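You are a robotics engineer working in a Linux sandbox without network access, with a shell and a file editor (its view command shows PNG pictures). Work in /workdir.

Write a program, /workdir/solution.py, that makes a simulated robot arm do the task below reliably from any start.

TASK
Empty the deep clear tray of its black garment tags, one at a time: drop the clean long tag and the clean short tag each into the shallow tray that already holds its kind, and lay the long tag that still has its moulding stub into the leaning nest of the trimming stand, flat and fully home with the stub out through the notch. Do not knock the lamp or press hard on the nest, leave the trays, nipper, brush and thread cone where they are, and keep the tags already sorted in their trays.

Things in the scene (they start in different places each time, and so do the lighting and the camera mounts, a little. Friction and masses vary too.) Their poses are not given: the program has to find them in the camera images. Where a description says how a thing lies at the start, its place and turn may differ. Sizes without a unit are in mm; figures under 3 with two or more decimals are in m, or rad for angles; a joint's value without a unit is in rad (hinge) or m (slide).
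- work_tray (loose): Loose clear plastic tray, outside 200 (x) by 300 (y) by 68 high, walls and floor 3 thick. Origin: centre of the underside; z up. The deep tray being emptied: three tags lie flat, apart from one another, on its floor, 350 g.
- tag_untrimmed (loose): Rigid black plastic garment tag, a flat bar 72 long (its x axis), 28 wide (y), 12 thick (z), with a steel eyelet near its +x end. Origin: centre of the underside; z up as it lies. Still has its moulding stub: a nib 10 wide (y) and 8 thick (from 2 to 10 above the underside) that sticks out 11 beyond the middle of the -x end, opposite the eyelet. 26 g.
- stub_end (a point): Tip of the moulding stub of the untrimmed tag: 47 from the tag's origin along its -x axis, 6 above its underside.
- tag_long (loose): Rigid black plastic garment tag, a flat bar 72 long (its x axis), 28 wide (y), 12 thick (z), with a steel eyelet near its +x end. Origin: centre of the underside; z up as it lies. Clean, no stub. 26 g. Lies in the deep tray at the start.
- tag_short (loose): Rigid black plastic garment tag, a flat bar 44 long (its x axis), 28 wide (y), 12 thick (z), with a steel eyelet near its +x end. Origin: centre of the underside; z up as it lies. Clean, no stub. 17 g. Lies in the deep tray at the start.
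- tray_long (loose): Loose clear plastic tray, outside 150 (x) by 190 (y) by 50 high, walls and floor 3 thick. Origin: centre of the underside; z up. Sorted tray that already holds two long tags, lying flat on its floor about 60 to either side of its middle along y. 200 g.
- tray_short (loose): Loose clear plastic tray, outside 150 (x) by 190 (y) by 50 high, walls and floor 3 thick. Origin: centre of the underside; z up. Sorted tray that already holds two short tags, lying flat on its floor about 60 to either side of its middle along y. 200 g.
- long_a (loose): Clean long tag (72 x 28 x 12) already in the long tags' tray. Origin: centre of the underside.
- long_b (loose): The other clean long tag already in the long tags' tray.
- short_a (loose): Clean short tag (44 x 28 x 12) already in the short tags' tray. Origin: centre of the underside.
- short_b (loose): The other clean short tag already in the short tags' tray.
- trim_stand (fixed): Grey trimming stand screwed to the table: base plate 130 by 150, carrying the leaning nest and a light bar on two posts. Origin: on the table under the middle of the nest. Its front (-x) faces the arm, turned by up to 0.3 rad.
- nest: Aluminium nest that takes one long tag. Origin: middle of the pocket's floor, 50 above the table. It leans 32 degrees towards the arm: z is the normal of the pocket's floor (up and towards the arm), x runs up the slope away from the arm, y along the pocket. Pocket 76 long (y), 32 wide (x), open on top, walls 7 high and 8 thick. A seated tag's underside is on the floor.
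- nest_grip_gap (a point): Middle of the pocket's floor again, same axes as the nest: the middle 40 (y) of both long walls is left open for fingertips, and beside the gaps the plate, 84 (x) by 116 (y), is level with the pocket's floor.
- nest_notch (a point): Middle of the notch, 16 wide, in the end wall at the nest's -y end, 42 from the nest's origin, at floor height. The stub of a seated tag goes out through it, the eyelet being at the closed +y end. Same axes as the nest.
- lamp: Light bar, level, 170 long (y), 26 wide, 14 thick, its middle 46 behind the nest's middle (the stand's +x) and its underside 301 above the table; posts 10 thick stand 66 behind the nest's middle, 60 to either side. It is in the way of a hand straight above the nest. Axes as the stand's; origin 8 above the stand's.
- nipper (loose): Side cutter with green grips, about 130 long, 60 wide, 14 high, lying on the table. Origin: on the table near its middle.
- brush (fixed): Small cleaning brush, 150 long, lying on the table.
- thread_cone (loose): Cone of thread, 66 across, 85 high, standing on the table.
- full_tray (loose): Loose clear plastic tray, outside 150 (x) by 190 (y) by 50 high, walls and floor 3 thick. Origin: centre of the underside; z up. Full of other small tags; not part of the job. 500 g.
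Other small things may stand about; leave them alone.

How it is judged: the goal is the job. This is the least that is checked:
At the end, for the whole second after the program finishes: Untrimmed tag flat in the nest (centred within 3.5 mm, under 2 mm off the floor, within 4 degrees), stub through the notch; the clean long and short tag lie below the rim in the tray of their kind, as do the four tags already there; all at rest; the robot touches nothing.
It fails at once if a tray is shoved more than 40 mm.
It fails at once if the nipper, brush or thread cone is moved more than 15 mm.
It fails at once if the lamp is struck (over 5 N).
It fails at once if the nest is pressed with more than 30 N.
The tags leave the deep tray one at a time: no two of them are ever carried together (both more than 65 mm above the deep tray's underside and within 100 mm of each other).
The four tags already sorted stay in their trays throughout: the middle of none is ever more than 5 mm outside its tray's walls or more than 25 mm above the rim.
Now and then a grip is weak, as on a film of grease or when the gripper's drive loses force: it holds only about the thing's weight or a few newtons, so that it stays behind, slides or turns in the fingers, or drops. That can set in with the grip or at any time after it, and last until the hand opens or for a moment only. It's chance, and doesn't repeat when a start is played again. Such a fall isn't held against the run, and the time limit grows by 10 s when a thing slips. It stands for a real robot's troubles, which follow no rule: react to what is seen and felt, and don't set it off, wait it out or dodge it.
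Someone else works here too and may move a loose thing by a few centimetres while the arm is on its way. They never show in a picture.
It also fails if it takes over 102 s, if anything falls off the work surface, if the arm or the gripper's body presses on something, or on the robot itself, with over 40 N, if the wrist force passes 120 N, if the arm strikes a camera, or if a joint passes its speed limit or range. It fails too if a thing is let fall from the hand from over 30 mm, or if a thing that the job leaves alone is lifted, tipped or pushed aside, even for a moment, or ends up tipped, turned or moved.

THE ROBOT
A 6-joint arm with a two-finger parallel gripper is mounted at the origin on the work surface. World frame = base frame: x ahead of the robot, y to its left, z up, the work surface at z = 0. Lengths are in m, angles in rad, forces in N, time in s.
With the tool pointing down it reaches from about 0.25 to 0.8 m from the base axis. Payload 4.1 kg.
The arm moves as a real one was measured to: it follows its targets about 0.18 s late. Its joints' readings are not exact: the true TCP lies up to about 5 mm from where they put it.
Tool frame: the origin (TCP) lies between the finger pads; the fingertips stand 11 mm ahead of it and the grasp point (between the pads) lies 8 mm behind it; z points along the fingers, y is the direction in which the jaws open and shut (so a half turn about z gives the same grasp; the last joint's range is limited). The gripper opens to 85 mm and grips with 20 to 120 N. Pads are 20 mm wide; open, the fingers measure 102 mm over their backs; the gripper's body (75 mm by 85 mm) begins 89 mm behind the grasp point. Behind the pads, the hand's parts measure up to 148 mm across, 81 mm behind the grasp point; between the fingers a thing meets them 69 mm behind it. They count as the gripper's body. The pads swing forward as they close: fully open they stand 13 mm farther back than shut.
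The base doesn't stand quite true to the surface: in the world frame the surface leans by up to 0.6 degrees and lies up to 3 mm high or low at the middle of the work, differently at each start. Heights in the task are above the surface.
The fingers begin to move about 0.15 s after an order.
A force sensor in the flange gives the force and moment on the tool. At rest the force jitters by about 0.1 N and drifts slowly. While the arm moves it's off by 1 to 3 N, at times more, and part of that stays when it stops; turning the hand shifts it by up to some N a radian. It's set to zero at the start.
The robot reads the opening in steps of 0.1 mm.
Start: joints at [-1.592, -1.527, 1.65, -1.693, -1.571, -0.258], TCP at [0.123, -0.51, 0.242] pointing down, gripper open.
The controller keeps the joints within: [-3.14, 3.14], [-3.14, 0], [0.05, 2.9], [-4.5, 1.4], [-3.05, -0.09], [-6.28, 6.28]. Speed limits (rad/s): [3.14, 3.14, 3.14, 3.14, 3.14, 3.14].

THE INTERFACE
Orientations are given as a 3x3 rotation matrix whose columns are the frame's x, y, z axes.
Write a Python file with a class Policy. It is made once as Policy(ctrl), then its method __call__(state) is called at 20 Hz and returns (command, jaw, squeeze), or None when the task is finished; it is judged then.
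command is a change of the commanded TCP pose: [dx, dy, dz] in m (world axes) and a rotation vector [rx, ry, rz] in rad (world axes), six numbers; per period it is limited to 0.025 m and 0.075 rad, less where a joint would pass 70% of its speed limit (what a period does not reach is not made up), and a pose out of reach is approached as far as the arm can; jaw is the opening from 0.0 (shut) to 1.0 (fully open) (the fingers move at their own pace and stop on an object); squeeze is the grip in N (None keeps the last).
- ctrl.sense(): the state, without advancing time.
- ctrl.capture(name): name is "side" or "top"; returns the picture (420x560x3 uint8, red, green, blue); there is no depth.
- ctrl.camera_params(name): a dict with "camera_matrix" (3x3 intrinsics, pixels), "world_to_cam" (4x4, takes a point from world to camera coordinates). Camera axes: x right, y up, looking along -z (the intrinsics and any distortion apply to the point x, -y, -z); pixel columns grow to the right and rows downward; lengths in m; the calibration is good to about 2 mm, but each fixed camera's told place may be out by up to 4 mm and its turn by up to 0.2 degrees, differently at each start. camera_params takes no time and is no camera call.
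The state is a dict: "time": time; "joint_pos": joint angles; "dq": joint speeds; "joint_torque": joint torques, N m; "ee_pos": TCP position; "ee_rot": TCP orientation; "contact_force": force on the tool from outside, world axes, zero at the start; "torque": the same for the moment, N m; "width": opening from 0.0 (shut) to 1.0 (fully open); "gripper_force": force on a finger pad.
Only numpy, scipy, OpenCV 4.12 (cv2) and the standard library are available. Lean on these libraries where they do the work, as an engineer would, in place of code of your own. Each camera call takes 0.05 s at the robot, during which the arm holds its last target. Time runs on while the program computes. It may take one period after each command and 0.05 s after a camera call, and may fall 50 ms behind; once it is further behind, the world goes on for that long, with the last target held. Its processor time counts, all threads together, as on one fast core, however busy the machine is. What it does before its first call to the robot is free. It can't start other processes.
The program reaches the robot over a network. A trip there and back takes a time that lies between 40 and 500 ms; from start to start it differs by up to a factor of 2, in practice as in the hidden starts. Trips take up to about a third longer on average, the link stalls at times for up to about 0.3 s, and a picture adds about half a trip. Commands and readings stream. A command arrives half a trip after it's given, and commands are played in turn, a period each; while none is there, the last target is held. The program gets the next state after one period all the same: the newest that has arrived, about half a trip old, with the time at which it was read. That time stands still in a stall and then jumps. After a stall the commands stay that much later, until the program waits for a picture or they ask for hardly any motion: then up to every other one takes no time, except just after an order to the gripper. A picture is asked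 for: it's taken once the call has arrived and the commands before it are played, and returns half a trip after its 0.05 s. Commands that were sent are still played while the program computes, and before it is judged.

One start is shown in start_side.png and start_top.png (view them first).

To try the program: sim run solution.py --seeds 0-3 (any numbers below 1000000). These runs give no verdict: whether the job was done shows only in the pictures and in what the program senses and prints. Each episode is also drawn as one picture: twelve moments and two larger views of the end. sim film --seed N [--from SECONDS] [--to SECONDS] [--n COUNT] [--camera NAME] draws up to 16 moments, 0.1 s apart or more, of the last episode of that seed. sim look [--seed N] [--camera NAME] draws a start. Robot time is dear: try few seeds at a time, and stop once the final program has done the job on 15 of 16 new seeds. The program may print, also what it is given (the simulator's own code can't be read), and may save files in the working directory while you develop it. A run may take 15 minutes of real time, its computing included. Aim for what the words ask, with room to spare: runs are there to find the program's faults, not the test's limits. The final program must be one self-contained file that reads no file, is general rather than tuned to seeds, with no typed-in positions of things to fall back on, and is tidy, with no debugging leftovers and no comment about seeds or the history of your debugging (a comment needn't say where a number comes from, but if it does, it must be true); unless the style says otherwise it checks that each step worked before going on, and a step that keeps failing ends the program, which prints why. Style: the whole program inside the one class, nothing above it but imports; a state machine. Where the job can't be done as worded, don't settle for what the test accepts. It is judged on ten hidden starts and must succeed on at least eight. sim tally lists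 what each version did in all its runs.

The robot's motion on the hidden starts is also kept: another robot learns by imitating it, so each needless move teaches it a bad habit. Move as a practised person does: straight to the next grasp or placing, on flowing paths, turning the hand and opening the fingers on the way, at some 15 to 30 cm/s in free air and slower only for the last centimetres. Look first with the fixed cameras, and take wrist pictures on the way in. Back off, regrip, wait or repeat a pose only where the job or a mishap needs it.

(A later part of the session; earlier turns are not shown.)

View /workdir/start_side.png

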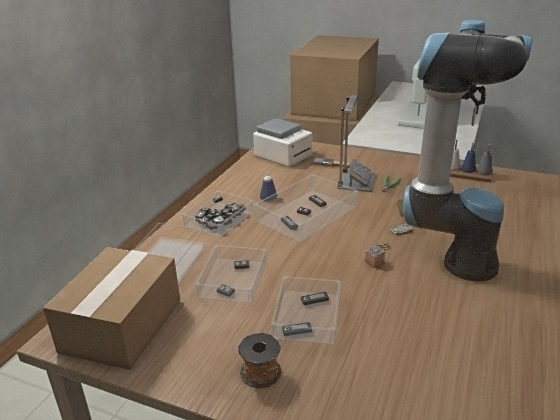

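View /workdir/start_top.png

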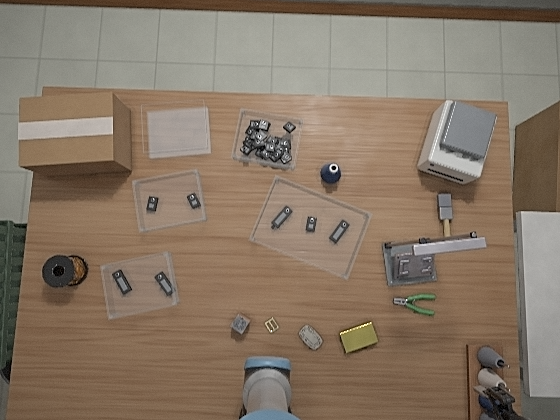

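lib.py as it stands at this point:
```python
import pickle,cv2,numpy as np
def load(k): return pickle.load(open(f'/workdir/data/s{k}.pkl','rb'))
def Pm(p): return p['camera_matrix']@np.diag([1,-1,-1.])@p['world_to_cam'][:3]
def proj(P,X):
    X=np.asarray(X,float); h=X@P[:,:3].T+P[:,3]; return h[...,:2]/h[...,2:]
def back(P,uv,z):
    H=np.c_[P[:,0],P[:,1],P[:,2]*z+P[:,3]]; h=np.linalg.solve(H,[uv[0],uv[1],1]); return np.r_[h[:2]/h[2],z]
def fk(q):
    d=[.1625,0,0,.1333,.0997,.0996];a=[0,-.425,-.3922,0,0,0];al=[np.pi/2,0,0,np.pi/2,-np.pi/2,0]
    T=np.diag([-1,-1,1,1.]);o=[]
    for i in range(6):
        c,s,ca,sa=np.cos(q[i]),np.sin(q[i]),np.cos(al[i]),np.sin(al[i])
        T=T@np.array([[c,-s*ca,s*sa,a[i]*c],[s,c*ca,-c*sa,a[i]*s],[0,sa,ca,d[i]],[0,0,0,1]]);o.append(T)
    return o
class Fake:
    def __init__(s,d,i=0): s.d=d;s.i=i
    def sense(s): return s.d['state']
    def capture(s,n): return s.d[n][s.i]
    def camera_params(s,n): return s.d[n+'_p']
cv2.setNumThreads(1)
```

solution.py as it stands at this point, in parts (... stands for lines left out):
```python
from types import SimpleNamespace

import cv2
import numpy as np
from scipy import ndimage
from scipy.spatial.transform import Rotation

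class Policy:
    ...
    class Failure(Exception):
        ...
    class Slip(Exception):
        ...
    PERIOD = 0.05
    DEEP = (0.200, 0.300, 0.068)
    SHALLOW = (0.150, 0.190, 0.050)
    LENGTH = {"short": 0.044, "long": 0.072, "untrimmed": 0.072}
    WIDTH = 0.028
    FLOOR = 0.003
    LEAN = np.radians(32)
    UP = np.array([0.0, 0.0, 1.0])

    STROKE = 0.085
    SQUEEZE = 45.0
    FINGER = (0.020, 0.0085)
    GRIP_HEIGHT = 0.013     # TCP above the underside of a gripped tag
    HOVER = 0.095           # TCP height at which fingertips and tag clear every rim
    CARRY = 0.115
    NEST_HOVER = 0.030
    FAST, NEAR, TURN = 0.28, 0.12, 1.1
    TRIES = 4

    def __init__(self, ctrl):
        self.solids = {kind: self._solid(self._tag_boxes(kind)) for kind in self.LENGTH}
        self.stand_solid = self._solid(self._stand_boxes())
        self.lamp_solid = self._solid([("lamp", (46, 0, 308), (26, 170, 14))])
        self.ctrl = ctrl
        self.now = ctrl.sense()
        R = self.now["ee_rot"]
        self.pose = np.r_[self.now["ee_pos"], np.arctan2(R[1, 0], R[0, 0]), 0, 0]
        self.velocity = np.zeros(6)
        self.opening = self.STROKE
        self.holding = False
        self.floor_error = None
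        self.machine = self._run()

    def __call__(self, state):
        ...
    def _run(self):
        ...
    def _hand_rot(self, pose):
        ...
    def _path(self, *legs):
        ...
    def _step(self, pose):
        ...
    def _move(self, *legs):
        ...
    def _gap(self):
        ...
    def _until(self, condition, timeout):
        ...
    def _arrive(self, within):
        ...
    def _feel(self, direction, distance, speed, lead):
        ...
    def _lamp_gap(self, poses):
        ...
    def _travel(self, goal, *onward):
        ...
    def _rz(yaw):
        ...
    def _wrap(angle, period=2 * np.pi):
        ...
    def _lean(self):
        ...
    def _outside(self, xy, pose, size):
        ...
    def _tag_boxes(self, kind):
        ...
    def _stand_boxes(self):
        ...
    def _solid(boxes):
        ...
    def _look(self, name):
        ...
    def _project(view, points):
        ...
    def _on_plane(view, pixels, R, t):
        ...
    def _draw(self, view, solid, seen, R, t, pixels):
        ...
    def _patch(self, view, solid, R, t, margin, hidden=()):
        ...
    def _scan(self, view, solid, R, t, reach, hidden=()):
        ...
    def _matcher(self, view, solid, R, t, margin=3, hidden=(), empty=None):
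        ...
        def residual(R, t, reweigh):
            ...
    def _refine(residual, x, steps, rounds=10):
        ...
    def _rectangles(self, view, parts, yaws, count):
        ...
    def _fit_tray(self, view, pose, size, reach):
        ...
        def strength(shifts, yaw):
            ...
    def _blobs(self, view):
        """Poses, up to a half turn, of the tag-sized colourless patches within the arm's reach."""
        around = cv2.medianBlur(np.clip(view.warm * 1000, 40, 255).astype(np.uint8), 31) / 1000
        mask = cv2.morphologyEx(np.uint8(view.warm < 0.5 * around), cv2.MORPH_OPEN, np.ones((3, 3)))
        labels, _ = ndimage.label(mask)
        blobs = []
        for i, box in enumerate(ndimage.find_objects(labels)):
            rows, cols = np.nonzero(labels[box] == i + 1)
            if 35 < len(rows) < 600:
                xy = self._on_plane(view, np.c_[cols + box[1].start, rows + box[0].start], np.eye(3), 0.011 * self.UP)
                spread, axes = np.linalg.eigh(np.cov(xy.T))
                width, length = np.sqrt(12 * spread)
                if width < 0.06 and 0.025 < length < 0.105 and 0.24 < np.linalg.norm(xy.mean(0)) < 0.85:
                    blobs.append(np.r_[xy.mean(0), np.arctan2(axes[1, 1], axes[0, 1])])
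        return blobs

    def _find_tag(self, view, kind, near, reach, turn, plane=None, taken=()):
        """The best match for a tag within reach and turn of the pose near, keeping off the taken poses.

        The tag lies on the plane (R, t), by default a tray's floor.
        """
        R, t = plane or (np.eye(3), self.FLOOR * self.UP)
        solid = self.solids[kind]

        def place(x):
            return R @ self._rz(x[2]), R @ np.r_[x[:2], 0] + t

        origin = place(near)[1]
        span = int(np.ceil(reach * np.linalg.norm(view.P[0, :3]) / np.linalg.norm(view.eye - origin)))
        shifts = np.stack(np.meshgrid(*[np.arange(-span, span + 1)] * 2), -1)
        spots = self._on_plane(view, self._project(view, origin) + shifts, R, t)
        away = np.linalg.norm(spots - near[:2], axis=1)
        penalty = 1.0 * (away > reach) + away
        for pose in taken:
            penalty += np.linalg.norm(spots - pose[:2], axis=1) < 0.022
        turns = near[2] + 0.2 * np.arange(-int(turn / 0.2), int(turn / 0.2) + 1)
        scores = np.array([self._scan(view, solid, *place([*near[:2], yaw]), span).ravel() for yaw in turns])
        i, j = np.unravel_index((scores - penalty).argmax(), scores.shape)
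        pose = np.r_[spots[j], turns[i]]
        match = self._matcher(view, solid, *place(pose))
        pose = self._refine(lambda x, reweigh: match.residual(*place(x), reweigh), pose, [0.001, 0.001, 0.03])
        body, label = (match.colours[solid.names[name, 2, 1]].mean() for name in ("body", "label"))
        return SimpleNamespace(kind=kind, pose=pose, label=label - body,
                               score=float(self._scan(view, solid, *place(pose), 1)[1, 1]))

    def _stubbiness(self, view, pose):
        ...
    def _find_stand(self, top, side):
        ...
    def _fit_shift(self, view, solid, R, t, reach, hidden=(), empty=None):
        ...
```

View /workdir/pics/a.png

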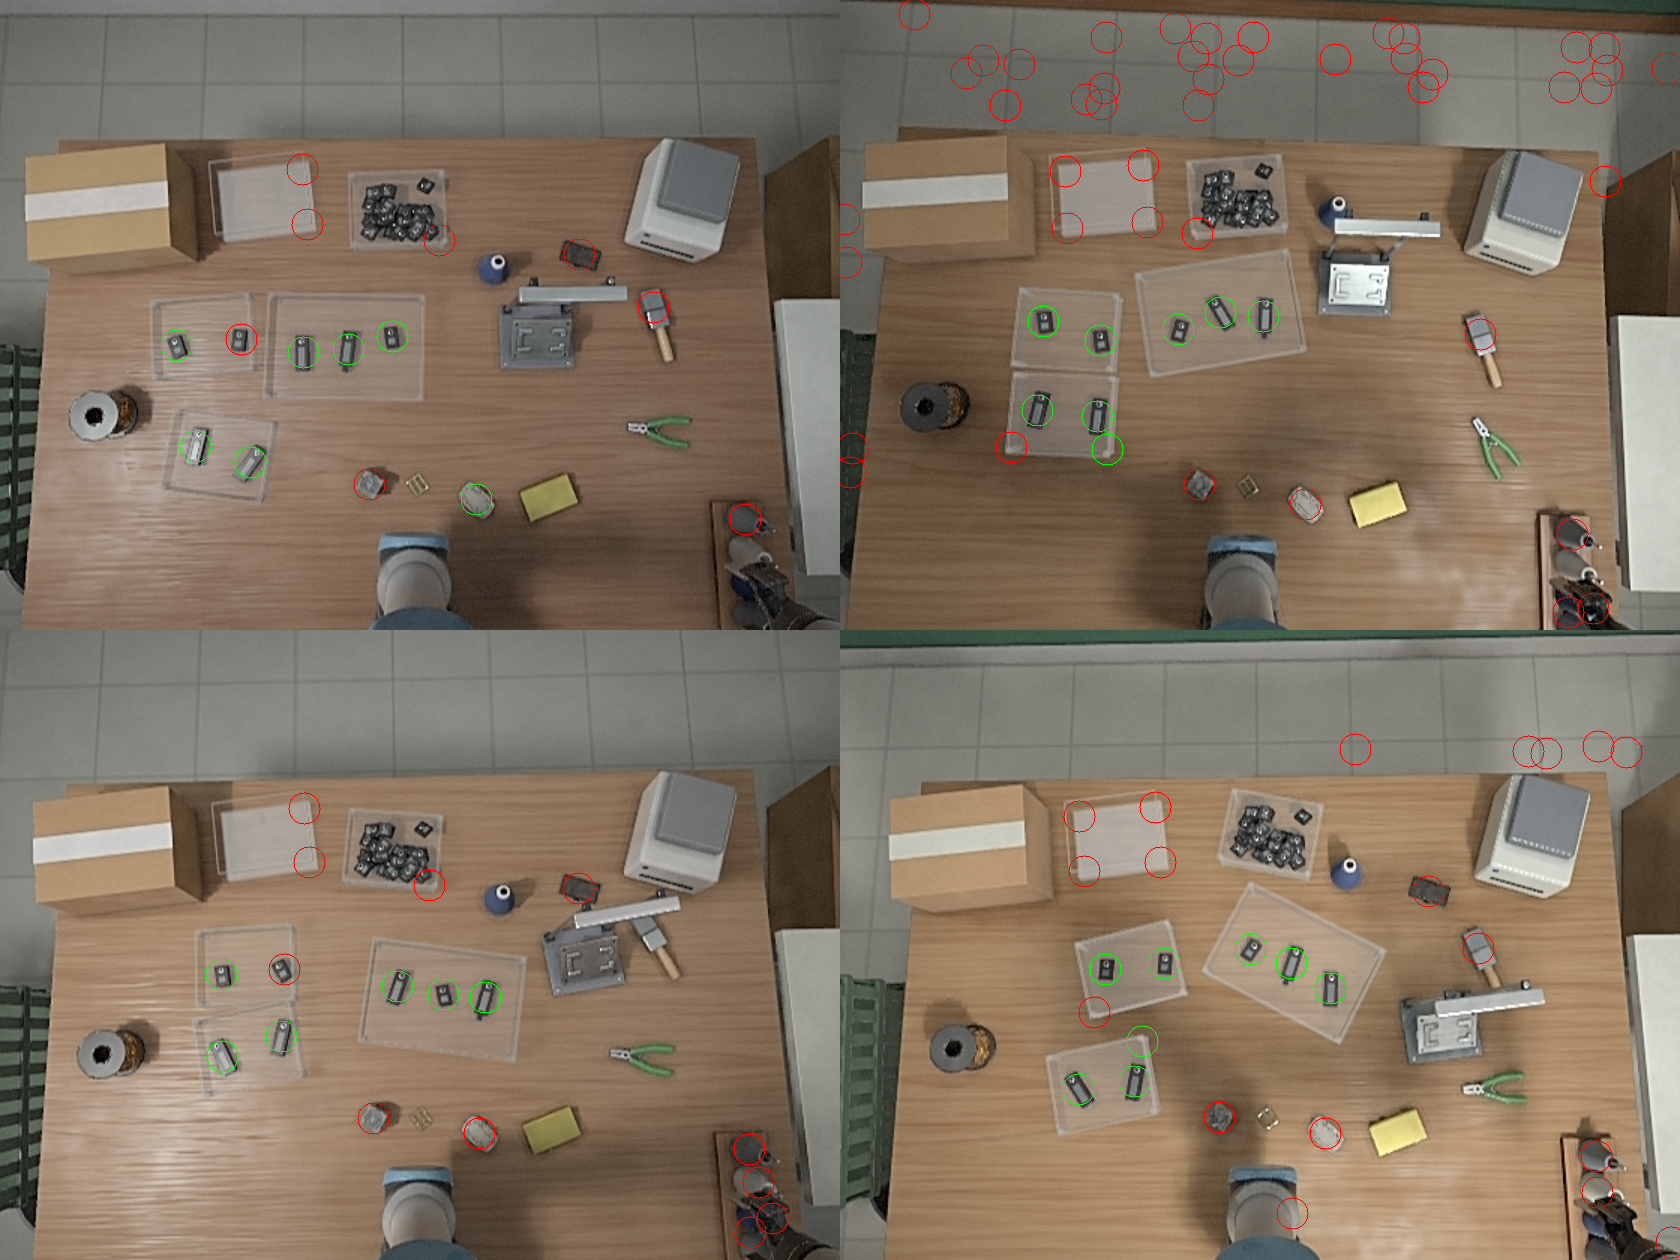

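```bash
cd /workdir; cat > t2.py <<'E'
from lib import *
from solution import *
import time
np.set_printoptions(precision=1,suppress=True,linewidth=200)
res=pickle.load(open('data/coarse.pk','rb'))
def show(V,vv,solid,R,t,c,r=20,f=5,**kw):
    seen,px=V._patch(vv,solid,R,t,3,kw.get('hidden',()));m=V._matcher(vv,solid,R,t,**kw);e=m.residual(R,t,True).reshape(-1,3)/np.sqrt(m.weight)[:,None]
    cols,rows=px[:2].astype(int);mod=vv.img*0;mod[rows,cols]=vv.img[rows,cols]-e;er=vv.img*0;er[rows,cols]=128+2*e
    c=V._project(vv,c).astype(int)
    return np.hstack([cv2.resize(np.clip(a[c[1]-r:c[1]+r,c[0]-r:c[0]+r],0,255).astype(np.uint8),None,fx=f,fy=f,interpolation=cv2.INTER_NEAREST) for a in(vv.img*1.3,mod*1.3,er)])
if __name__=='__main__':
  rows=[];r2=[]
  for k in (0,2,3,4,7,9,10,12):
    d=load(k);V=Policy(Fake(d));v=V._look('top');s=V._look('side')
    gs=[V._find_tag(v,'long',b[:3],.012,np.pi) for b in res[k][1] if b[3]>.05];g=max(gs,key=lambda g:V._stubbiness(v,g.pose))
    g=V._find_tag(v,'untrimmed',g.pose,.012,0);f=V._find_tag(s,'untrimmed',g.pose,.025,0);print(g.score,f.score)
    rows.append(np.hstack([show(V,vv,V.solids['untrimmed'],V._rz(x.pose[2]),np.r_[x.pose[:2],.003],np.r_[x.pose[:2],.01],22,5) for vv,x in((v,g),(s,f))]))
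    st,ne=V._find_stand(v,s)
    r2.append(np.hstack([show(V,vv,V.stand_solid,V._rz(st[2]),ne[vv.name]-[0,0,.05],ne[vv.name]-[0,0,.02],30,4) for vv in(v,s)]))
  cv2.imwrite('pics/a.png',np.vstack(rows)[...,::-1]);cv2.imwrite('pics/b.png',np.vstack(r2)[...,::-1])
E
OMP_NUM_THREADS=1 python3 t2.py
```

View /workdir/pics/a.png

View /workdir/pics/b.png

```text
0.8403003215789795 0.8121529221534729
0.8392326831817627 0.7748025059700012
0.833669900894165 0.8087893724441528
0.9215660691261292 0.8790437579154968
0.8628908395767212 0.8362323641777039
0.8860294818878174 0.8824493885040283
0.8764086365699768 0.7440639138221741
0.8259620666503906 0.8749268054962158
```

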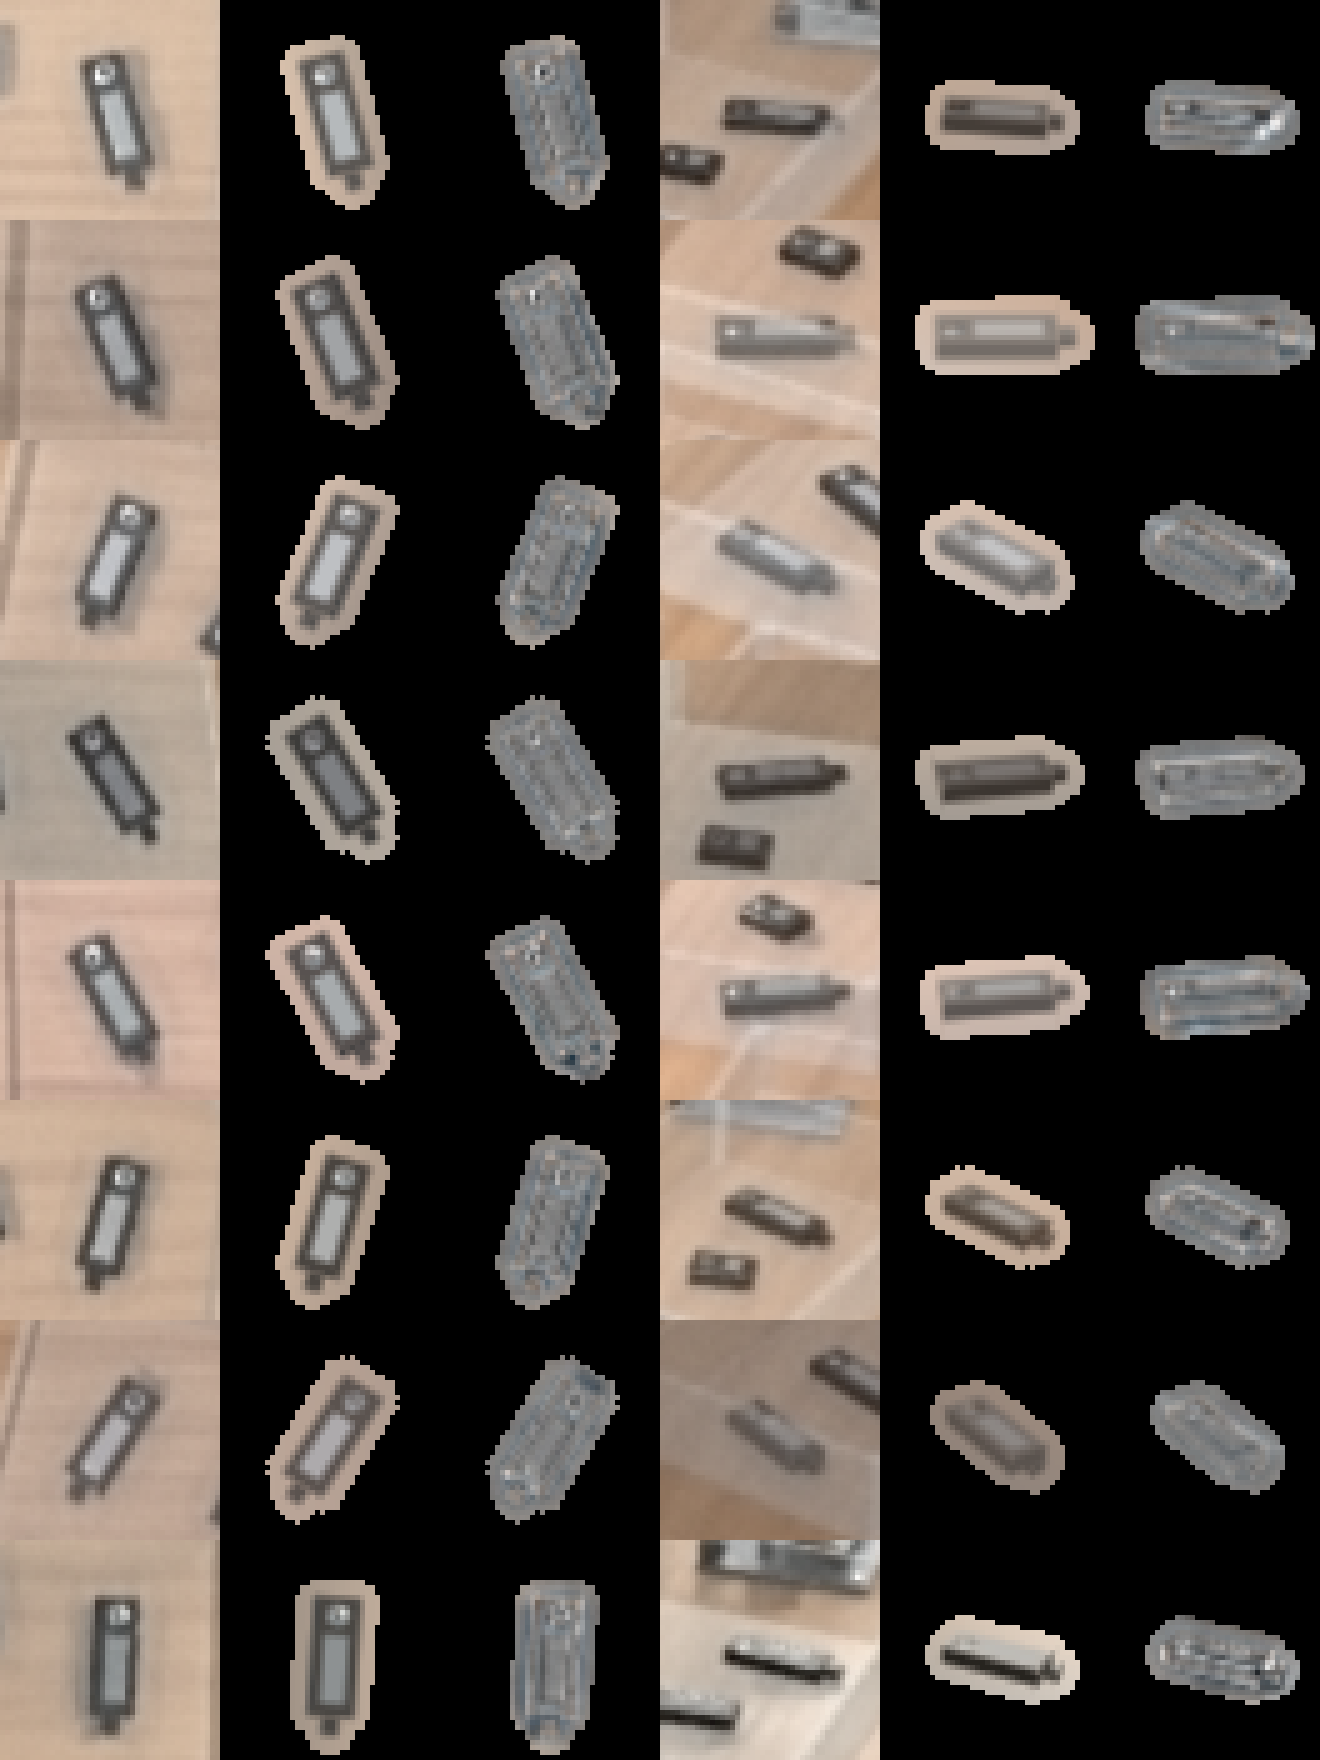

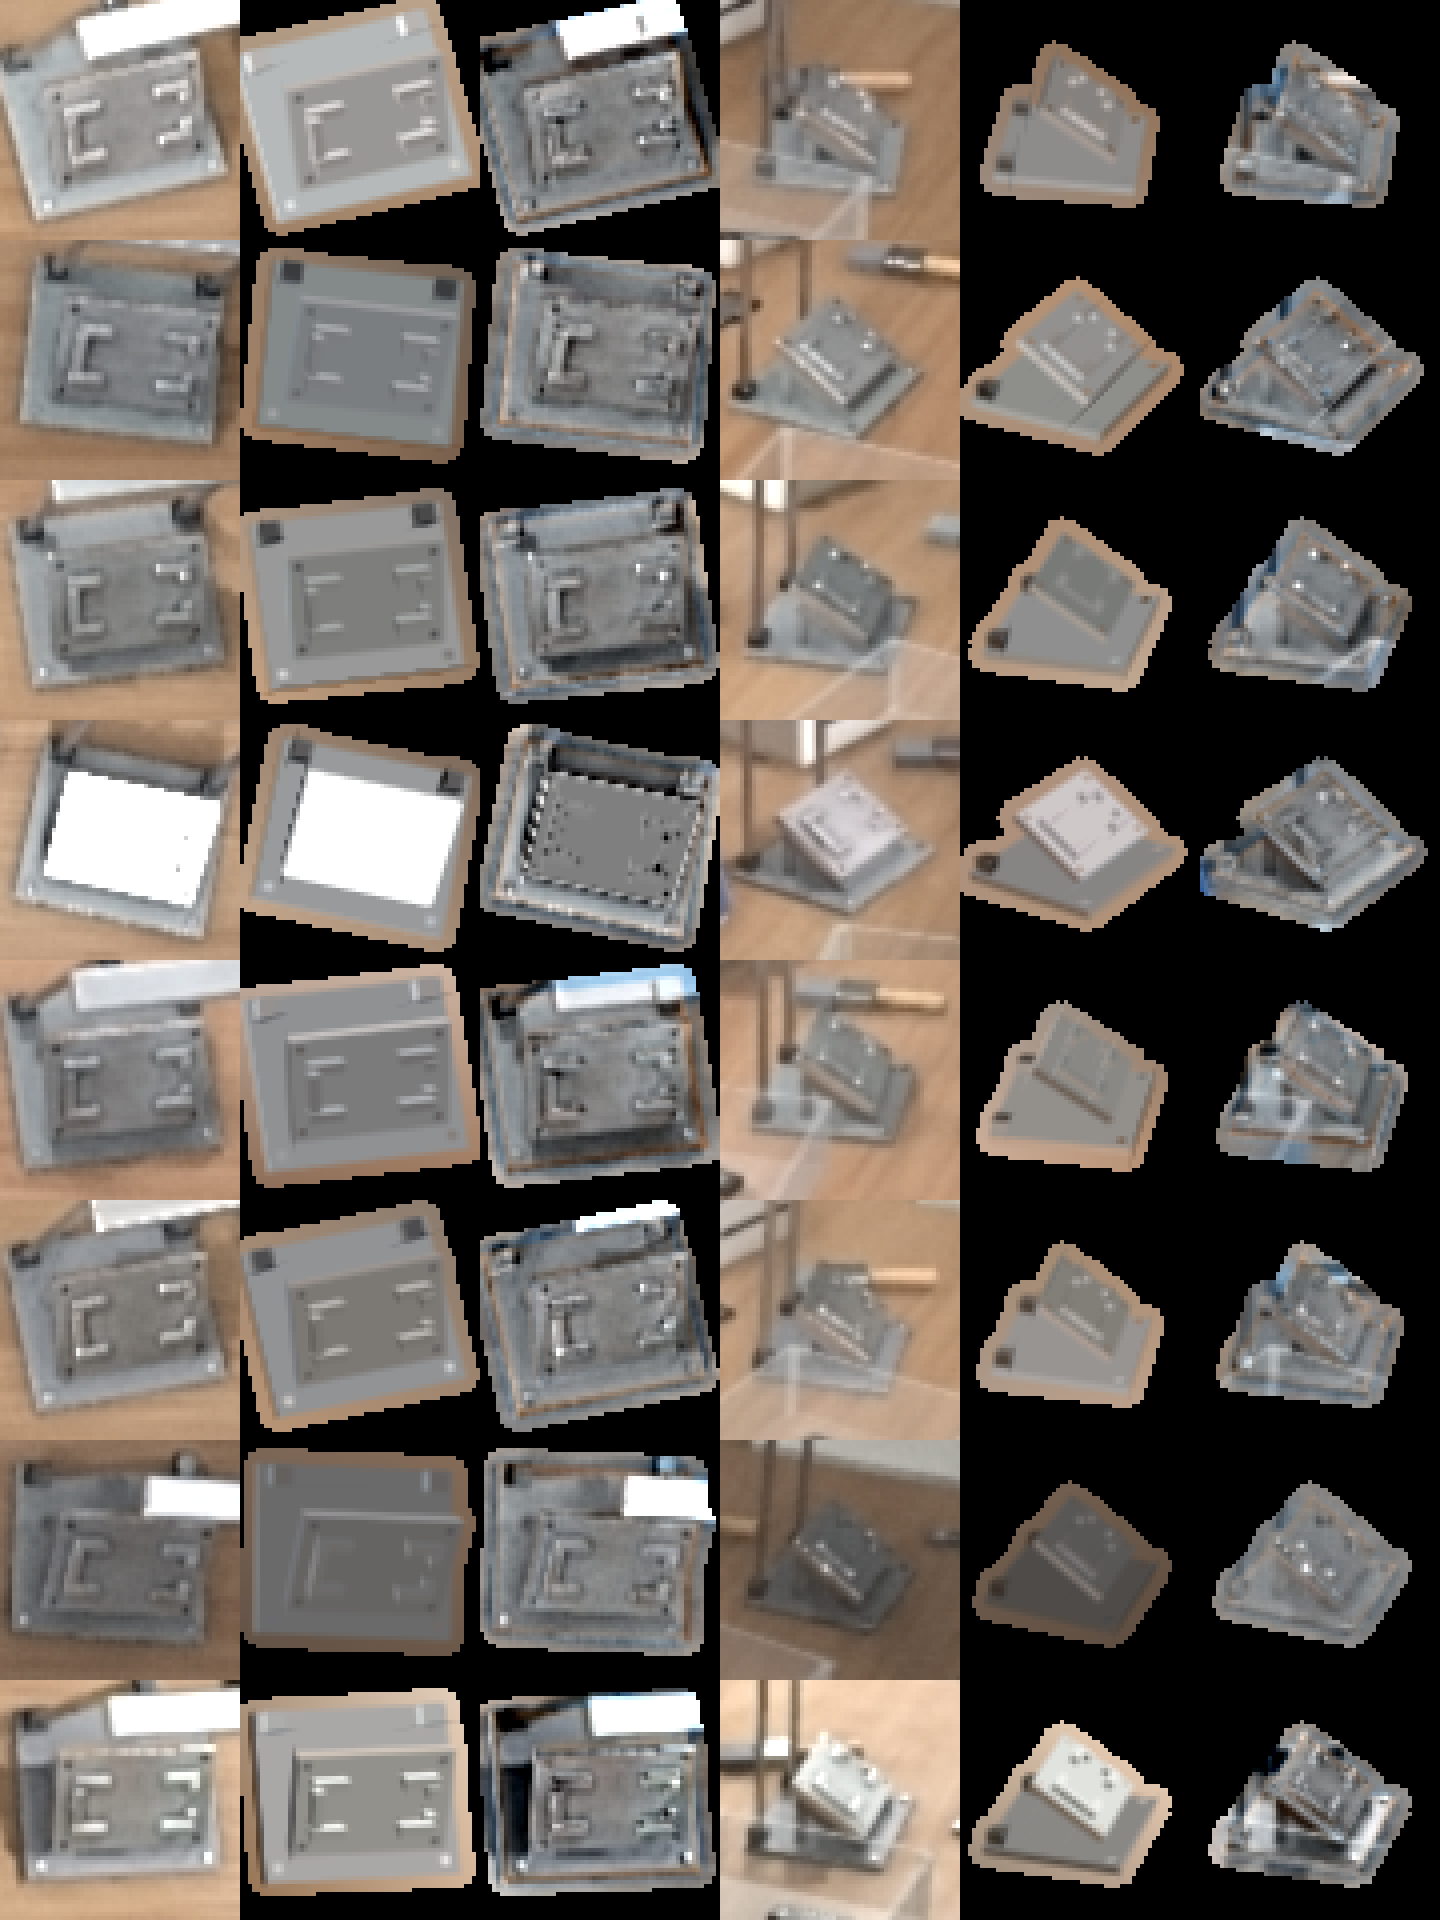

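```bash
cd /workdir; cat > states.txt <<'E'
    def _survey(self):
        """Find the stand, the trays and the seven tags before the arm comes into view."""
        for attempt in range(1, self.TRIES + 1):
            self.empty = {name: self._look(name) for name in ("top", "side")}
            try:
                self._read_scene(self.empty["top"], self.empty["side"])
                return self._choose
            except self.Failure:
                if attempt == self.TRIES:
                    raise
            yield self.pose

    def _choose(self):
        """Take the clean tags first, nearest first, and the untrimmed one last."""
        yield from ()
        if not self.todo:
            return self._inspect
        self.tag = min(self.todo, key=lambda t: (t.kind == "untrimmed", np.linalg.norm(t.pose[:2] - self.pose[:2])))
        return self._reach

    def _reach(self):
        """Go over the tag, then look whether it is still there and the one before is in its tray."""
        tag = self.tag
        tag.tries += 1
        if tag.tries > self.TRIES:
            raise self.Failure(f"the {tag.kind} tag was not delivered in {self.TRIES} tries")
        grip, self.opening = self._plan_grip(tag)
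        yield from self._travel(self._raised(grip, self.HOVER - 0.016))
        if tag.plane:
            return self._grasp
        side = self._look("side")
        if self.unchecked and not self._track(side, self.unchecked, 0.03):
            self.tag, self.unchecked = self.unchecked, None
            self.todo.append(self.tag)
            return self._search
        self.unchecked = None
        return self._grasp if self._update_tray(side, self._tray_at(tag.pose), tag) else self._search

    def _grasp(self):
        """Go down, find the floor by touch if its height is not known yet, and close."""
        tag = self.tag
        grip, self.opening = self._plan_grip(tag)
        legs = [(self._raised(grip, self.HOVER - 0.016), self.NEAR), (self._raised(grip, 0.03), 0.2)]
        if self.floor_error is None and not tag.plane:
            yield from self._move(*legs, (self._raised(grip, 0.003), 0.08))
            yield from self._arrive(0.002)
            touch = yield from self._feel(-self.UP, 0.020, 0.008, 0.0026)
            if touch is None:
                raise self.Failure("no floor was felt under the tag")
            self.floor_error = touch[2] + self._swing(self.opening) + self.TIP_GAP - grip[2]
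            yield from self._move((self._raised(grip, self.floor_error), self.NEAR))
        else:
            grip[2] += self.floor_error or 0
            yield from self._move(*legs, (self._raised(grip, 0.012), self.NEAR), (grip, 0.06))
        yield from self._arrive(0.004)
        self.opening = 0.0
        yield from self._until(lambda: self.now["gripper_force"] > self.SQUEEZE / 2 or self._gap() < 0.008, 1.2)
        if not 0.008 < self._gap() < 0.034:
            return self._recover
        self.holding = True
        return self._present if tag.kind == "untrimmed" else self._sort

    def _sort(self):
        """Carry a clean tag to its tray, look, lower it between the two tags there and let go."""
        tag, tray = self.tag, self.trays[self.tag.kind]
        yield from self._travel(self._raised(self._plan_drop(tag, tray), self.HOVER - 0.022))
        if not self._update_tray(self._look("side"), tray):
            yield from self._step_aside()
            if not self._update_tray(self._look("top"), tray):
                raise self.Failure(f"the {tag.kind} tags' tray was not found again")
            return self._sort
        drop = self._plan_drop(tag, tray)
        yield from self._move((self._raised(drop, self.HOVER - 0.022), self.NEAR), (self._raised(drop, 0.015), 0.18),
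                              (drop, 0.08))
        yield from self._arrive(0.004)
        yield from self._release()
        self._relocate(tag, drop[[0, 1, 3]])
        self.todo.remove(tag)
        self.unchecked = tag
        return self._choose

    def _present(self):
        """Bring the untrimmed tag over the nest and measure where it is against the pocket."""
        seat = self._hand_at(self._nest_plane(), [0, 0, np.pi / 2])
        yield from self._travel(self._raised(seat, 0.075), (self._raised(seat, self.NEST_HOVER), self.NEAR))
        yield from self._arrive(0.003)
        offset = self._measure_held(self._look("top"), self._look("side"))
        self.seat = self.pose - np.r_[self._nest_plane()[0] @ offset, 0, 0, 0]
        return self._insert

    def _insert(self):
        """Lower the tag into the pocket; if it lands on a wall, slide it off the way the moment points."""
        R = self._nest_plane()[0]
        yield from self._move((self._raised(self.seat, 0.020), 0.08), (self._raised(self.seat, 0.0095), 0.05))
        yield from self._arrive(0.001)
        touch = yield from self._feel(-R[:, 2], 0.015, 0.005, 0.0016)
        self.touch = touch
        if touch is None:
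            raise self.Failure("no nest")
        yield from self._move((np.r_[touch, self.pose[3:]], 0.05))
        yield from self._release()
        yield from self._move((self._raised(self.seat, 0.03), self.NEAR), (self._raised(self.seat, 0.12), 0.2))
        self.todo.remove(self.tag)
        return self._choose

    def _inspect(self):
        yield from self._arrive(0.01)
        self._look("top")
        self._look("side")

    def _recover(self):
        yield self.pose
        raise self.Failure("slip")

    def _search(self):
        yield self.pose
        raise self.Failure("search")

    # ------------------------------------------------------------------ the scene

    def _read_scene(self, top, side):
        self.stand, self.nest_seen = self._find_stand(top, side)
        found = [self._identify(top, blob) for blob in self._blobs(top)]
        self.clutter = [tag.pose for tag in found if tag.score < self.MATCH]
        found = [tag for tag in found if tag.score >= self.MATCH]

        for pose in self._rectangles(top, [(0, *self.DEEP[:2], 0.06)], np.arange(-0.8, 0.81, 0.08), 3):
            self.todo = [tag for tag in found if self._outside(tag.pose, pose, self.DEEP) < -0.015]
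            if sorted(tag.kind for tag in self.todo) == ["long", "long", "short"]:
                break
        else:
            raise self.Failure("no deep tray with two long tags and a short one was seen")
        self.trays = {"deep": SimpleNamespace(pose=self._fit_tray(top, pose, self.DEEP, 0.012), size=self.DEEP)}
        stubbed = max((t for t in self.todo if t.kind == "long"), key=lambda t: self._stubbiness(top, t.pose))
        stubbed.kind = "untrimmed"
        self.tags = list(self.todo)

        for kind in ("long", "short"):
            others = [tag for tag in found if tag.kind == kind and tag not in self.todo]
            pairs = [p for p in combinations(others, 2) if 0.09 < np.linalg.norm((p[0].pose - p[1].pose)[:2]) < 0.15]
            if not pairs:
                raise self.Failure(f"the two sorted {kind} tags were not seen")
            a, b = max(pairs, key=lambda pair: pair[0].score + pair[1].score)
            dx, dy, _ = a.pose - b.pose
            guess = np.r_[(a.pose + b.pose)[:2] / 2, self._wrap(np.arctan2(-dx, dy), np.pi)]
            self.trays[kind] = SimpleNamespace(pose=self._fit_tray(top, guess, self.SHALLOW, 0.028), size=self.SHALLOW)
            self.tags += [a, b]

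        for tag in self.tags:
            match = self._find_tag(side, tag.kind, tag.pose, 0.025, 0)
            tag.seen, tag.tries, tag.plane = {"top": tag.pose.copy(), "side": match.pose}, 0, None
        shifts = {name: np.median([(t.seen["side"] - t.pose)[:2] for t in self._tags_in(tray)], axis=0)
                  for name, tray in self.trays.items()}
        for name, tray in self.trays.items():
            tray.side_shift = np.r_[shifts[name], 0]

    def _identify(self, view, blob):
        """The clean tag that best explains a blob."""
        if blob[3] > 0.052:
            return self._find_tag(view, "long", blob[:3], 0.012, [0, np.pi])
        return self._find_tag(view, "short", blob[:3], 0.012, np.arange(14) * np.pi / 7)

    def _tags_in(self, tray):
        return [tag for tag in self.tags if self._outside(tag.pose, tray.pose, tray.size) < 0
                and not (self.holding and tag is self.tag)]

    def _tray_at(self, pose):
        """The tray that a pose lies in, or else the nearest."""
        return min(self.trays.values(), key=lambda tray: self._outside(pose, tray.pose, tray.size))

    def _relocate(self, tag, pose, plane=None):
        tag.pose, tag.plane = np.array(pose), plane
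        tag.seen = {"top": tag.pose.copy(), "side": tag.pose + self._tray_at(tag.pose).side_shift}

    def _track(self, view, tag, reach):
        """Look for a tag near where this camera last had it, and carry any change over to its pose."""
        taken = [t.seen[view.name] for t in self.tags if t is not tag and not (self.holding and t is self.tag)]
        match = self._find_tag(view, tag.kind, tag.seen[view.name], 0.006, 0)
        if match.score < 0.72:
            wider = self._find_tag(view, tag.kind, tag.seen[view.name], reach, 0.2 * np.arange(-4, 5), taken=taken)
            match = max(match, wider, key=lambda m: m.score)
        if match.score < self.MATCH:
            return False
        change = match.pose - tag.seen[view.name]
        if np.linalg.norm(change * [1, 1, 0.03]) > 0.003:
            tag.pose = tag.pose + change
            tag.seen = {name: pose + change for name, pose in tag.seen.items()}
        return True

    def _update_tray(self, view, tray, tag=None):
        """Follow one tag, or all of a tray's tags, and the tray too if they have been moved."""
        tags = [tag] if tag else self._tags_in(tray)
        before = np.array([t.pose for t in tags])
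        if not all(self._track(view, t, 0.06) for t in tags):
            return False
        if np.abs([t.pose for t in tags] - before)[:, :2].max() > 0.008:
            shift = tray.side_shift if view.name == "side" else 0
            tray.pose = self._fit_tray(view, tray.pose + shift, tray.size, 0.06) - shift
        return True

    def _nest_plane(self):
        return self._rz(self.stand[2]) @ self._lean(), self.nest_seen["top"]

    def _measure_held(self, top, side):
        R = self._nest_plane()[0]
        held = R @ self._rz(np.pi / 2)
        A, b = [], []
        for view in (top, side):
            t = self.nest_seen[view.name] + self.NEST_HOVER * R[:, 2]
            seen = self._fit_shift(view, self.held_solid, held, t, 4, self.knuckles.faces @ held.T + t, self.empty[view.name])
            ray = (view.eye - seen) / np.linalg.norm(view.eye - seen)
            across = np.eye(3) - np.outer(ray, ray)
            A.append(across @ R)
            b.append(across @ (seen - self.nest_seen[view.name]))
        return np.linalg.lstsq(np.vstack(A), np.concatenate(b), rcond=None)[0]

    # ------------------------------------------------------------------ where to grip and let go

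    def _hand_at(self, plane, pose):
        """The hand pose that grips a tag lying at pose on the plane (R, t)."""
        R, t = plane
        tilt = Rotation.align_vectors(R[:, 2], self.UP)[0].as_rotvec()
        yaw = np.arctan2(-R[0, 1], R[1, 1]) + pose[2]
        return np.r_[t + R @ np.r_[pose[:2], self.TIP + self.TIP_GAP], self.pose[3] + self._wrap(yaw - self.pose[3]), tilt[:2]]

    def _raised(self, pose, height):
        """A hand pose drawn back along the fingers."""
        return pose - np.r_[height * self._hand_rot(pose)[:, 2], 0, 0, 0]

    @staticmethod
    def _swing(opening):
        """How far the fingertips advance as they close from an opening onto a tag."""
        return 0.0569 - np.sqrt(0.0575 ** 2 - (opening / 2 - 0.0057) ** 2)

    def _room(self, points, tray, tag):
        """Least distance of each set of points from the tray's walls and from the other tags."""
        room = np.abs(self._outside(points, tray.pose, tray.size) + 0.0015) - 0.0015
        for other in self.tags:
            if other is not tag and not other.plane:
                room = np.minimum(room, self._outside(points, other.pose, (self.LENGTH[other.kind], self.WIDTH)))
        return room.min(-1)

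    def _finger_corners(self, opening):
        across, thick = self.FINGER
        return np.array([(x * across / 2, y * (opening / 2 + out))
                         for x in (-1, 0, 1) for y in (-1, 1) for out in (0, thick)])

    def _plan_grip(self, tag):
        """The hand pose and the opening that leave the fingers most room on both their sides."""
        if tag.plane:
            return self._hand_at(tag.plane, tag.pose), 0.048
        tray, turn = self._tray_at(tag.pose), self._rz(tag.pose[2])[:2, :2]
        options = []
        for opening in np.arange(0.036, 0.055, 0.003):
            for aside in np.arange(-0.010, 0.011, 0.002):
                middle = tag.pose[:2] + turn[:, 1] * aside
                room = self._room(middle + self._finger_corners(opening) @ turn.T, tray, tag)
                options.append((min(room, (opening - self.WIDTH) / 2 - abs(aside)), opening, middle))
        _, opening, middle = max(options, key=lambda option: option[0])
        grip = self._hand_at((np.eye(3), self.FLOOR * self.UP), np.r_[middle, tag.pose[2]])
        if tag.kind != "untrimmed":
            grip[3] = self._wrap(grip[3], np.pi)
        return grip, opening

    def _plan_drop(self, tag, tray):
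        """The hand pose just above the roomiest spot near the middle of a sorted tray."""
        yaw = self.pose[3] + self._wrap(tray.pose[2] - self.pose[3], np.pi)
        outline = [(x * self.LENGTH[tag.kind] / 2, y * self.WIDTH / 2) for x in (-1, 1) for y in (-1, 1)]
        outline = np.vstack([outline, self._finger_corners(self.RELEASE)]) @ self._rz(yaw)[:2, :2].T
        shifts = np.mgrid[-0.02:0.021:0.002, -0.02:0.021:0.002].reshape(2, -1).T
        room = self._room(tray.pose[:2] + shifts[:, None] + outline, tray, tag)
        best = shifts[np.argmax(np.minimum(room, 0.02) - 0.1 * np.linalg.norm(shifts, axis=1))]
        height = self.FLOOR + self.TIP + self.TIP_GAP + (self.floor_error or 0) + 0.006
        return np.r_[tray.pose[:2] + best, height, yaw, 0, 0]

    def _release(self):
        self.holding, self.opening = False, self.RELEASE
        if not (yield from self._until(lambda: self._gap() > self.RELEASE - 0.006, 2.0)):
            raise self.Failure("the fingers did not open")

    def _step_aside(self):
        """Draw the hand in towards the base, out of the top camera's view of the work."""
        yield from self._travel(np.r_[self.pose[:2] * 0.30 / np.linalg.norm(self.pose[:2]), 0.15, self.pose[3], 0, 0])
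        yield from self._arrive(0.02)

E
python3 - <<'E'
s=open('solution.py').read()
s=s.replace('#STATES\n',open('states.txt').read())
s=s.replace('from types','from itertools import combinations\nfrom types')
s=s.replace('''    GRIP_HEIGHT = 0.013     # TCP above the underside of a gripped tag
''','''    TIP = 0.0107            # fingertips ahead of the TCP when they hold a tag
    TIP_GAP = 0.003         # fingertips above the underside of a gripped tag
    RELEASE = 0.040
    MATCH = 0.6
''')
s=s.replace('''        self.ctrl = ctrl
''','''        fingers = [(f"finger{y}", (0, 17.5 * y, 33), (20, 7, 60)) for y in (-1, 1)]
        self.held_solid = self._solid(fingers[:1] + self._tag_boxes("untrimmed") + fingers[1:])
        self.knuckles = self._solid([("knuckles", (0, 0, 95), (34, 100, 64))])
        self.ctrl = ctrl
''').replace('''        self.floor_error = None
''','''        self.floor_error = None
        self.unchecked = None
''')
s=s.replace("blobs.append(np.r_[xy.mean(0), np.arctan2(axes[1, 1], axes[0, 1])])","blobs.append(np.r_[xy.mean(0), np.arctan2(axes[1, 1], axes[0, 1]), length])")
s=s.replace("near, reach, turn, plane","near, reach, turns, plane").replace("turns = near[2] + 0.2 * np.arange(-int(turn / 0.2), int(turn / 0.2) + 1)","turns = near[2] + np.atleast_1d(turns)")
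s=s.replace('''        match = self._matcher(view, solid, *place(pose))
        pose = self._refine(lambda x, reweigh: match.residual(*place(x), reweigh), pose, [0.001, 0.001, 0.03])
''','''        match = self._matcher(view, solid, *place(pose))
        pose = self._refine(lambda x, reweigh: match.residual(*place(x), reweigh), pose, [0.001, 0.001, 0.04])
''')
s=s.replace("return SimpleNamespace(kind=kind, pose=pose, label=label - body,\n                               score=","return self.Tag(kind=kind, pose=pose, label=label - body,\n                        score=")
s=s.replace('''    PERIOD =''','''    class Tag(SimpleNamespace):
        """What is known of one tag; each is equal only to itself."""
        __eq__, __hash__ = object.__eq__, object.__hash__

    PERIOD =''')
open('solution.py','w').write(s)
E
cat > t1.py <<'E'
from lib import *
from solution import *
import time,sys
np.set_printoptions(precision=3,suppress=True,linewidth=200)
for k in range(16):
    d=load(k);V=Policy(Fake(d));t=time.time();v=V._look('top');s=V._look('side')
    try: V._read_scene(v,s)
    except V.Failure as e: print(k,e);continue
    t=time.time()-t
    print(k,round(t,1),[(g.kind[0],round(g.score,2),round(V._find_tag(v,g.kind,g.pose,.005,0).score,2),round(V._find_tag(s,g.kind,g.seen['side'],.005,0).score,2)) for g in V.tags],'clutter',round(max(V._identify(v,b).score for b in V._blobs(v) if min(np.linalg.norm(b[:2]-g.pose[:2]) for g in V.tags)>.02),2))
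    print('   ',[round(V._lamp_gap(V._plan_grip(g)[0][None]),3) for g in V.todo],[np.round(V._rz(tr.pose[2]).T@(g.pose-tr.pose),3) for n,tr in V.trays.items() if n!='deep' for g in V._tags_in(tr)],[round(V._plan_grip(g)[1],3) for g in V.todo])
E
OMP_NUM_THREADS=1 python3 t1.py
```

```text
0 1.6 [('s', 0.85, 0.85, 0.89), ('l', 0.89, 0.89, 0.83), ('u', 0.78, 0.84, 0.81), ('l', 0.81, 0.81, 0.88), ('l', 0.82, 0.82, 0.77), ('s', 0.78, 0.78, 0.71), ('s', 0.8, 0.8, 0.85)] clutter 0.43
    [np.float64(0.095), np.float64(0.141), np.float64(0.076)] [array([ 0.017, -0.058,  0.15 ]), array([0.005, 0.056, 0.224]), array([0.019, 0.055, 2.954]), array([-0.   , -0.067,  6.65 ])] [np.float64(0.054), np.float64(0.054), np.float64(0.054)]
1 2.0 [('l', 0.87, 0.87, 0.87), ('u', 0.82, 0.9, 0.87), ('s', 0.77, 0.77, 0.82), ('l', 0.89, 0.89, 0.77), ('l', 0.8, 0.8, 0.88), ('s', 0.86, 0.86, 0.87), ('s', 0.85, 0.85, 0.76)] clutter 0.56
    [np.float64(0.133), np.float64(0.191), np.float64(0.216)] [array([0.   , 0.051, 0.264]), array([ 0.001, -0.067,  0.471]), array([ 0.003, -0.059,  0.025]), array([-0.004,  0.051,  0.33 ])] [np.float64(0.054), np.float64(0.054), np.float64(0.054)]
2 1.3 [('l', 0.81, 0.81, 0.88), ('u', 0.77, 0.84, 0.78), ('s', 0.81, 0.81, 0.88), ('l', 0.81, 0.81, 0.9), ('l', 0.74, 0.74, 0.77), ('s', 0.8, 0.8, 0.67), ('s', 0.82, 0.82, 0.83)] clutter 0.5
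    [np.float64(0.179), np.float64(0.244), np.float64(0.232)] [array([-0.004, -0.062,  5.878]), array([-0.014,  0.061,  0.355]), array([0.017, 0.055, 0.106]), array([ 0.008, -0.066,  6.334])] [np.float64(0.054), np.float64(0.054), np.float64(0.054)]
3 1.2 [('u', 0.76, 0.83, 0.81), ('l', 0.84, 0.84, 0.9), ('s', 0.77, 0.77, 0.89), ('l', 0.81, 0.81, 0.9), ('l', 0.84, 0.83, 0.76), ('s', 0.83, 0.83, 0.71), ('s', 0.8, 0.8, 0.84)] clutter 0.49
    [np.float64(0.221), np.float64(0.215), np.float64(0.174)] [array([-0.002, -0.061,  0.197]), array([-0.006,  0.051,  0.435]), array([0.009, 0.053, 0.143]), array([-0.01 , -0.063,  0.239])] [np.float64(0.054), np.float64(0.054), np.float64(0.054)]
4 1.7 [('u', 0.84, 0.92, 0.88), ('l', 0.92, 0.92, 0.82), ('s', 0.92, 0.92, 0.91), ('l', 0.89, 0.89, 0.82), ('l', 0.89, 0.89, 0.76), ('s', 0.89, 0.89, 0.78), ('s', 0.81, 0.81, 0.86)] clutter 0.56
    [np.float64(0.242), np.float64(0.322), np.float64(0.304)] [array([-0.   , -0.058,  6.005]), array([0.   , 0.058, 0.075]), array([-0.002,  0.053,  0.27 ]), array([-0.009, -0.058, -2.969])] [np.float64(0.054), np.float64(0.054), np.float64(0.054)]
5 1.5 [('s', 0.84, 0.84, 0.88), ('u', 0.74, 0.83, 0.88), ('l', 0.81, 0.81, 0.78), ('l', 0.83, 0.83, 0.72), ('l', 0.76, 0.76, 0.89), ('s', 0.86, 0.86, 0.86), ('s', 0.78, 0.78, 0.77)] clutter 0.49
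    [np.float64(0.108), np.float64(0.143), np.float64(0.191)] [array([0.011, 0.05 , 6.219]), array([-0.008, -0.059,  5.814]), array([-0.013, -0.066,  6.125]), array([-0.017,  0.058,  0.328])] [np.float64(0.054), np.float64(0.054), np.float64(0.054)]
6 1.7 [('l', 0.9, 0.9, 0.91), ('u', 0.81, 0.88, 0.82), ('s', 0.89, 0.89, 0.92), ('l', 0.88, 0.88, 0.89), ('l', 0.9, 0.9, 0.81), ('s', 0.88, 0.88, 0.85), ('s', 0.86, 0.86, 0.78)] clutter 0.5
    [np.float64(0.04), np.float64(0.157), np.float64(0.108)] [array([-0.019, -0.06 , -0.058]), array([0.001, 0.054, 0.377]), array([-0.004, -0.064, -0.234]), array([0.015, 0.054, 0.391])] [np.float64(0.054), np.float64(0.054), np.float64(0.054)]
7 2.1 [('s', 0.83, 0.83, 0.83), ('l', 0.87, 0.87, 0.88), ('u', 0.79, 0.86, 0.84), ('l', 0.84, 0.84, 0.87), ('l', 0.86, 0.86, 0.82), ('s', 0.82, 0.82, 0.77), ('s', 0.81, 0.81, 0.82)] clutter 0.54
    [np.float64(0.053), np.float64(0.05), np.float64(0.115)] [array([-0.005, -0.058,  0.017]), array([-0.004,  0.054,  5.974]), array([0.015, 0.052, 0.399]), array([ 0.01 , -0.068,  5.792])] [np.float64(0.054), np.float64(0.054), np.float64(0.054)]
8 2.9 [('l', 0.89, 0.89, 0.87), ('u', 0.79, 0.86, 0.83), ('s', 0.88, 0.88, 0.77), ('l', 0.86, 0.86, 0.73), ('l', 0.87, 0.87, 0.82), ('s', 0.87, 0.87, 0.68), ('s', 0.83, 0.83, 0.8)] clutter 0.55
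    [np.float64(0.164), np.float64(0.091), np.float64(0.205)] [array([0.004, 0.054, 6.135]), array([-0.002, -0.064,  6.252]), array([0.015, 0.052, 0.218]), array([-0.016, -0.064,  0.233])] [np.float64(0.054), np.float64(0.054), np.float64(0.054)]
9 2.2 [('l', 0.86, 0.86, 0.81), ('u', 0.79, 0.89, 0.88), ('s', 0.87, 0.87, 0.91), ('l', 0.8, 0.8, 0.88), ('l', 0.75, 0.75, 0.77), ('s', 0.78, 0.78, 0.84), ('s', 0.82, 0.82, 0.75)] clutter 0.45
    [np.float64(0.188), np.float64(0.096), np.float64(0.168)] [array([ 0.014, -0.063,  5.905]), array([-0.005,  0.057,  0.324]), array([-0.014, -0.069,  6.707]), array([-0.017,  0.053,  0.112])] [np.float64(0.051), np.float64(0.054), np.float64(0.054)]
10 2.0 [('u', 0.81, 0.88, 0.74), ('l', 0.86, 0.86, 0.85), ('s', 0.74, 0.74, 0.86), ('l', 0.87, 0.87, 0.66), ('l', 0.85, 0.85, 0.8), ('s', 0.74, 0.74, 0.8), ('s', 0.85, 0.85, 0.76)] clutter 0.48
    [np.float64(0.208), np.float64(0.167), np.float64(0.143)] [array([-0.015,  0.054,  0.092]), array([-0.009, -0.063,  0.183]), array([-0.01 , -0.069,  2.9  ]), array([-0.007,  0.058,  0.247])] [np.float64(0.054), np.float64(0.054), np.float64(0.054)]
11 2.5 [('s', 0.86, 0.86, 0.66), ('u', 0.82, 0.91, 0.71), ('l', 0.87, 0.87, 0.74), ('l', 0.89, 0.89, 0.78), ('l', 0.9, 0.9, 0.77), ('s', 0.91, 0.91, 0.8), ('s', 0.91, 0.91, 0.73)] clutter 0.57
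    [np.float64(0.1), np.float64(0.046), np.float64(0.061)] [array([-0.01 , -0.06 ,  5.913]), array([-0.001,  0.054,  0.392]), array([-0.004, -0.067,  5.982]), array([0.015, 0.054, 5.989])] [np.float64(0.054), np.float64(0.054), np.float64(0.054)]
12 2.1 [('l', 0.84, 0.84, 0.9), ('s', 0.84, 0.84, 0.86), ('u', 0.73, 0.83, 0.88), ('l', 0.81, 0.81, 0.73), ('l', 0.78, 0.78, 0.82), ('s', 0.88, 0.88, 0.77), ('s', 0.85, 0.85, 0.88)] clutter 0.43
    [np.float64(0.146), np.float64(0.16), np.float64(0.076)] [array([0.006, 0.061, 5.914]), array([ 0.014, -0.064,  0.294]), array([0.005, 0.056, 5.953]), array([ 0.012, -0.069,  5.932])] [np.float64(0.054), np.float64(0.054), np.float64(0.054)]
13 2.4 [('s', 0.78, 0.78, 0.83), ('u', 0.73, 0.8, 0.89), ('l', 0.83, 0.83, 0.76), ('l', 0.81, 0.81, 0.73), ('l', 0.72, 0.72, 0.8), ('s', 0.77, 0.77, 0.86), ('s', 0.84, 0.84, 0.82)] clutter 0.5
    [np.float64(0.156), np.float64(0.091), np.float64(0.166)] [array([-0.01 ,  0.057,  6.356]), array([-0.013, -0.064,  5.921]), array([-0.002, -0.068,  6.074]), array([-0.019,  0.063, -0.06 ])] [np.float64(0.054), np.float64(0.054), np.float64(0.054)]
14 2.5 [('u', 0.81, 0.86, 0.79), ('l', 0.84, 0.84, 0.85), ('s', 0.82, 0.82, 0.87), ('l', 0.86, 0.86, 0.76), ('l', 0.87, 0.87, 0.83), ('s', 0.76, 0.76, 0.82), ('s', 0.76, 0.76, 0.83)] clutter 0.51
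    [np.float64(0.153), np.float64(0.12), np.float64(0.095)] [array([0.017, 0.06 , 0.26 ]), array([-0.013, -0.059,  5.823]), array([ 0.015, -0.064,  5.94 ]), array([0.011, 0.061, 5.936])] [np.float64(0.054), np.float64(0.054), np.float64(0.054)]
15 2.4 [('l', 0.85, 0.85, 0.85), ('u', 0.8, 0.85, 0.89), ('s', 0.8, 0.8, 0.89), ('l', 0.83, 0.83, 0.86), ('l', 0.88, 0.88, 0.81), ('s', 0.79, 0.79, 0.83), ('s', 0.85, 0.85, 0.82)] clutter 0.7
    [np.float64(0.124), np.float64(0.058), np.float64(0.11)] [array([-0.006, -0.062,  0.289]), array([-0.01 ,  0.059, -0.263]), array([-0.009, -0.067,  5.995]), array([-0.021,  0.055, -0.073])] [np.float64(0.054), np.float64(0.054), np.float64(0.054)]
```

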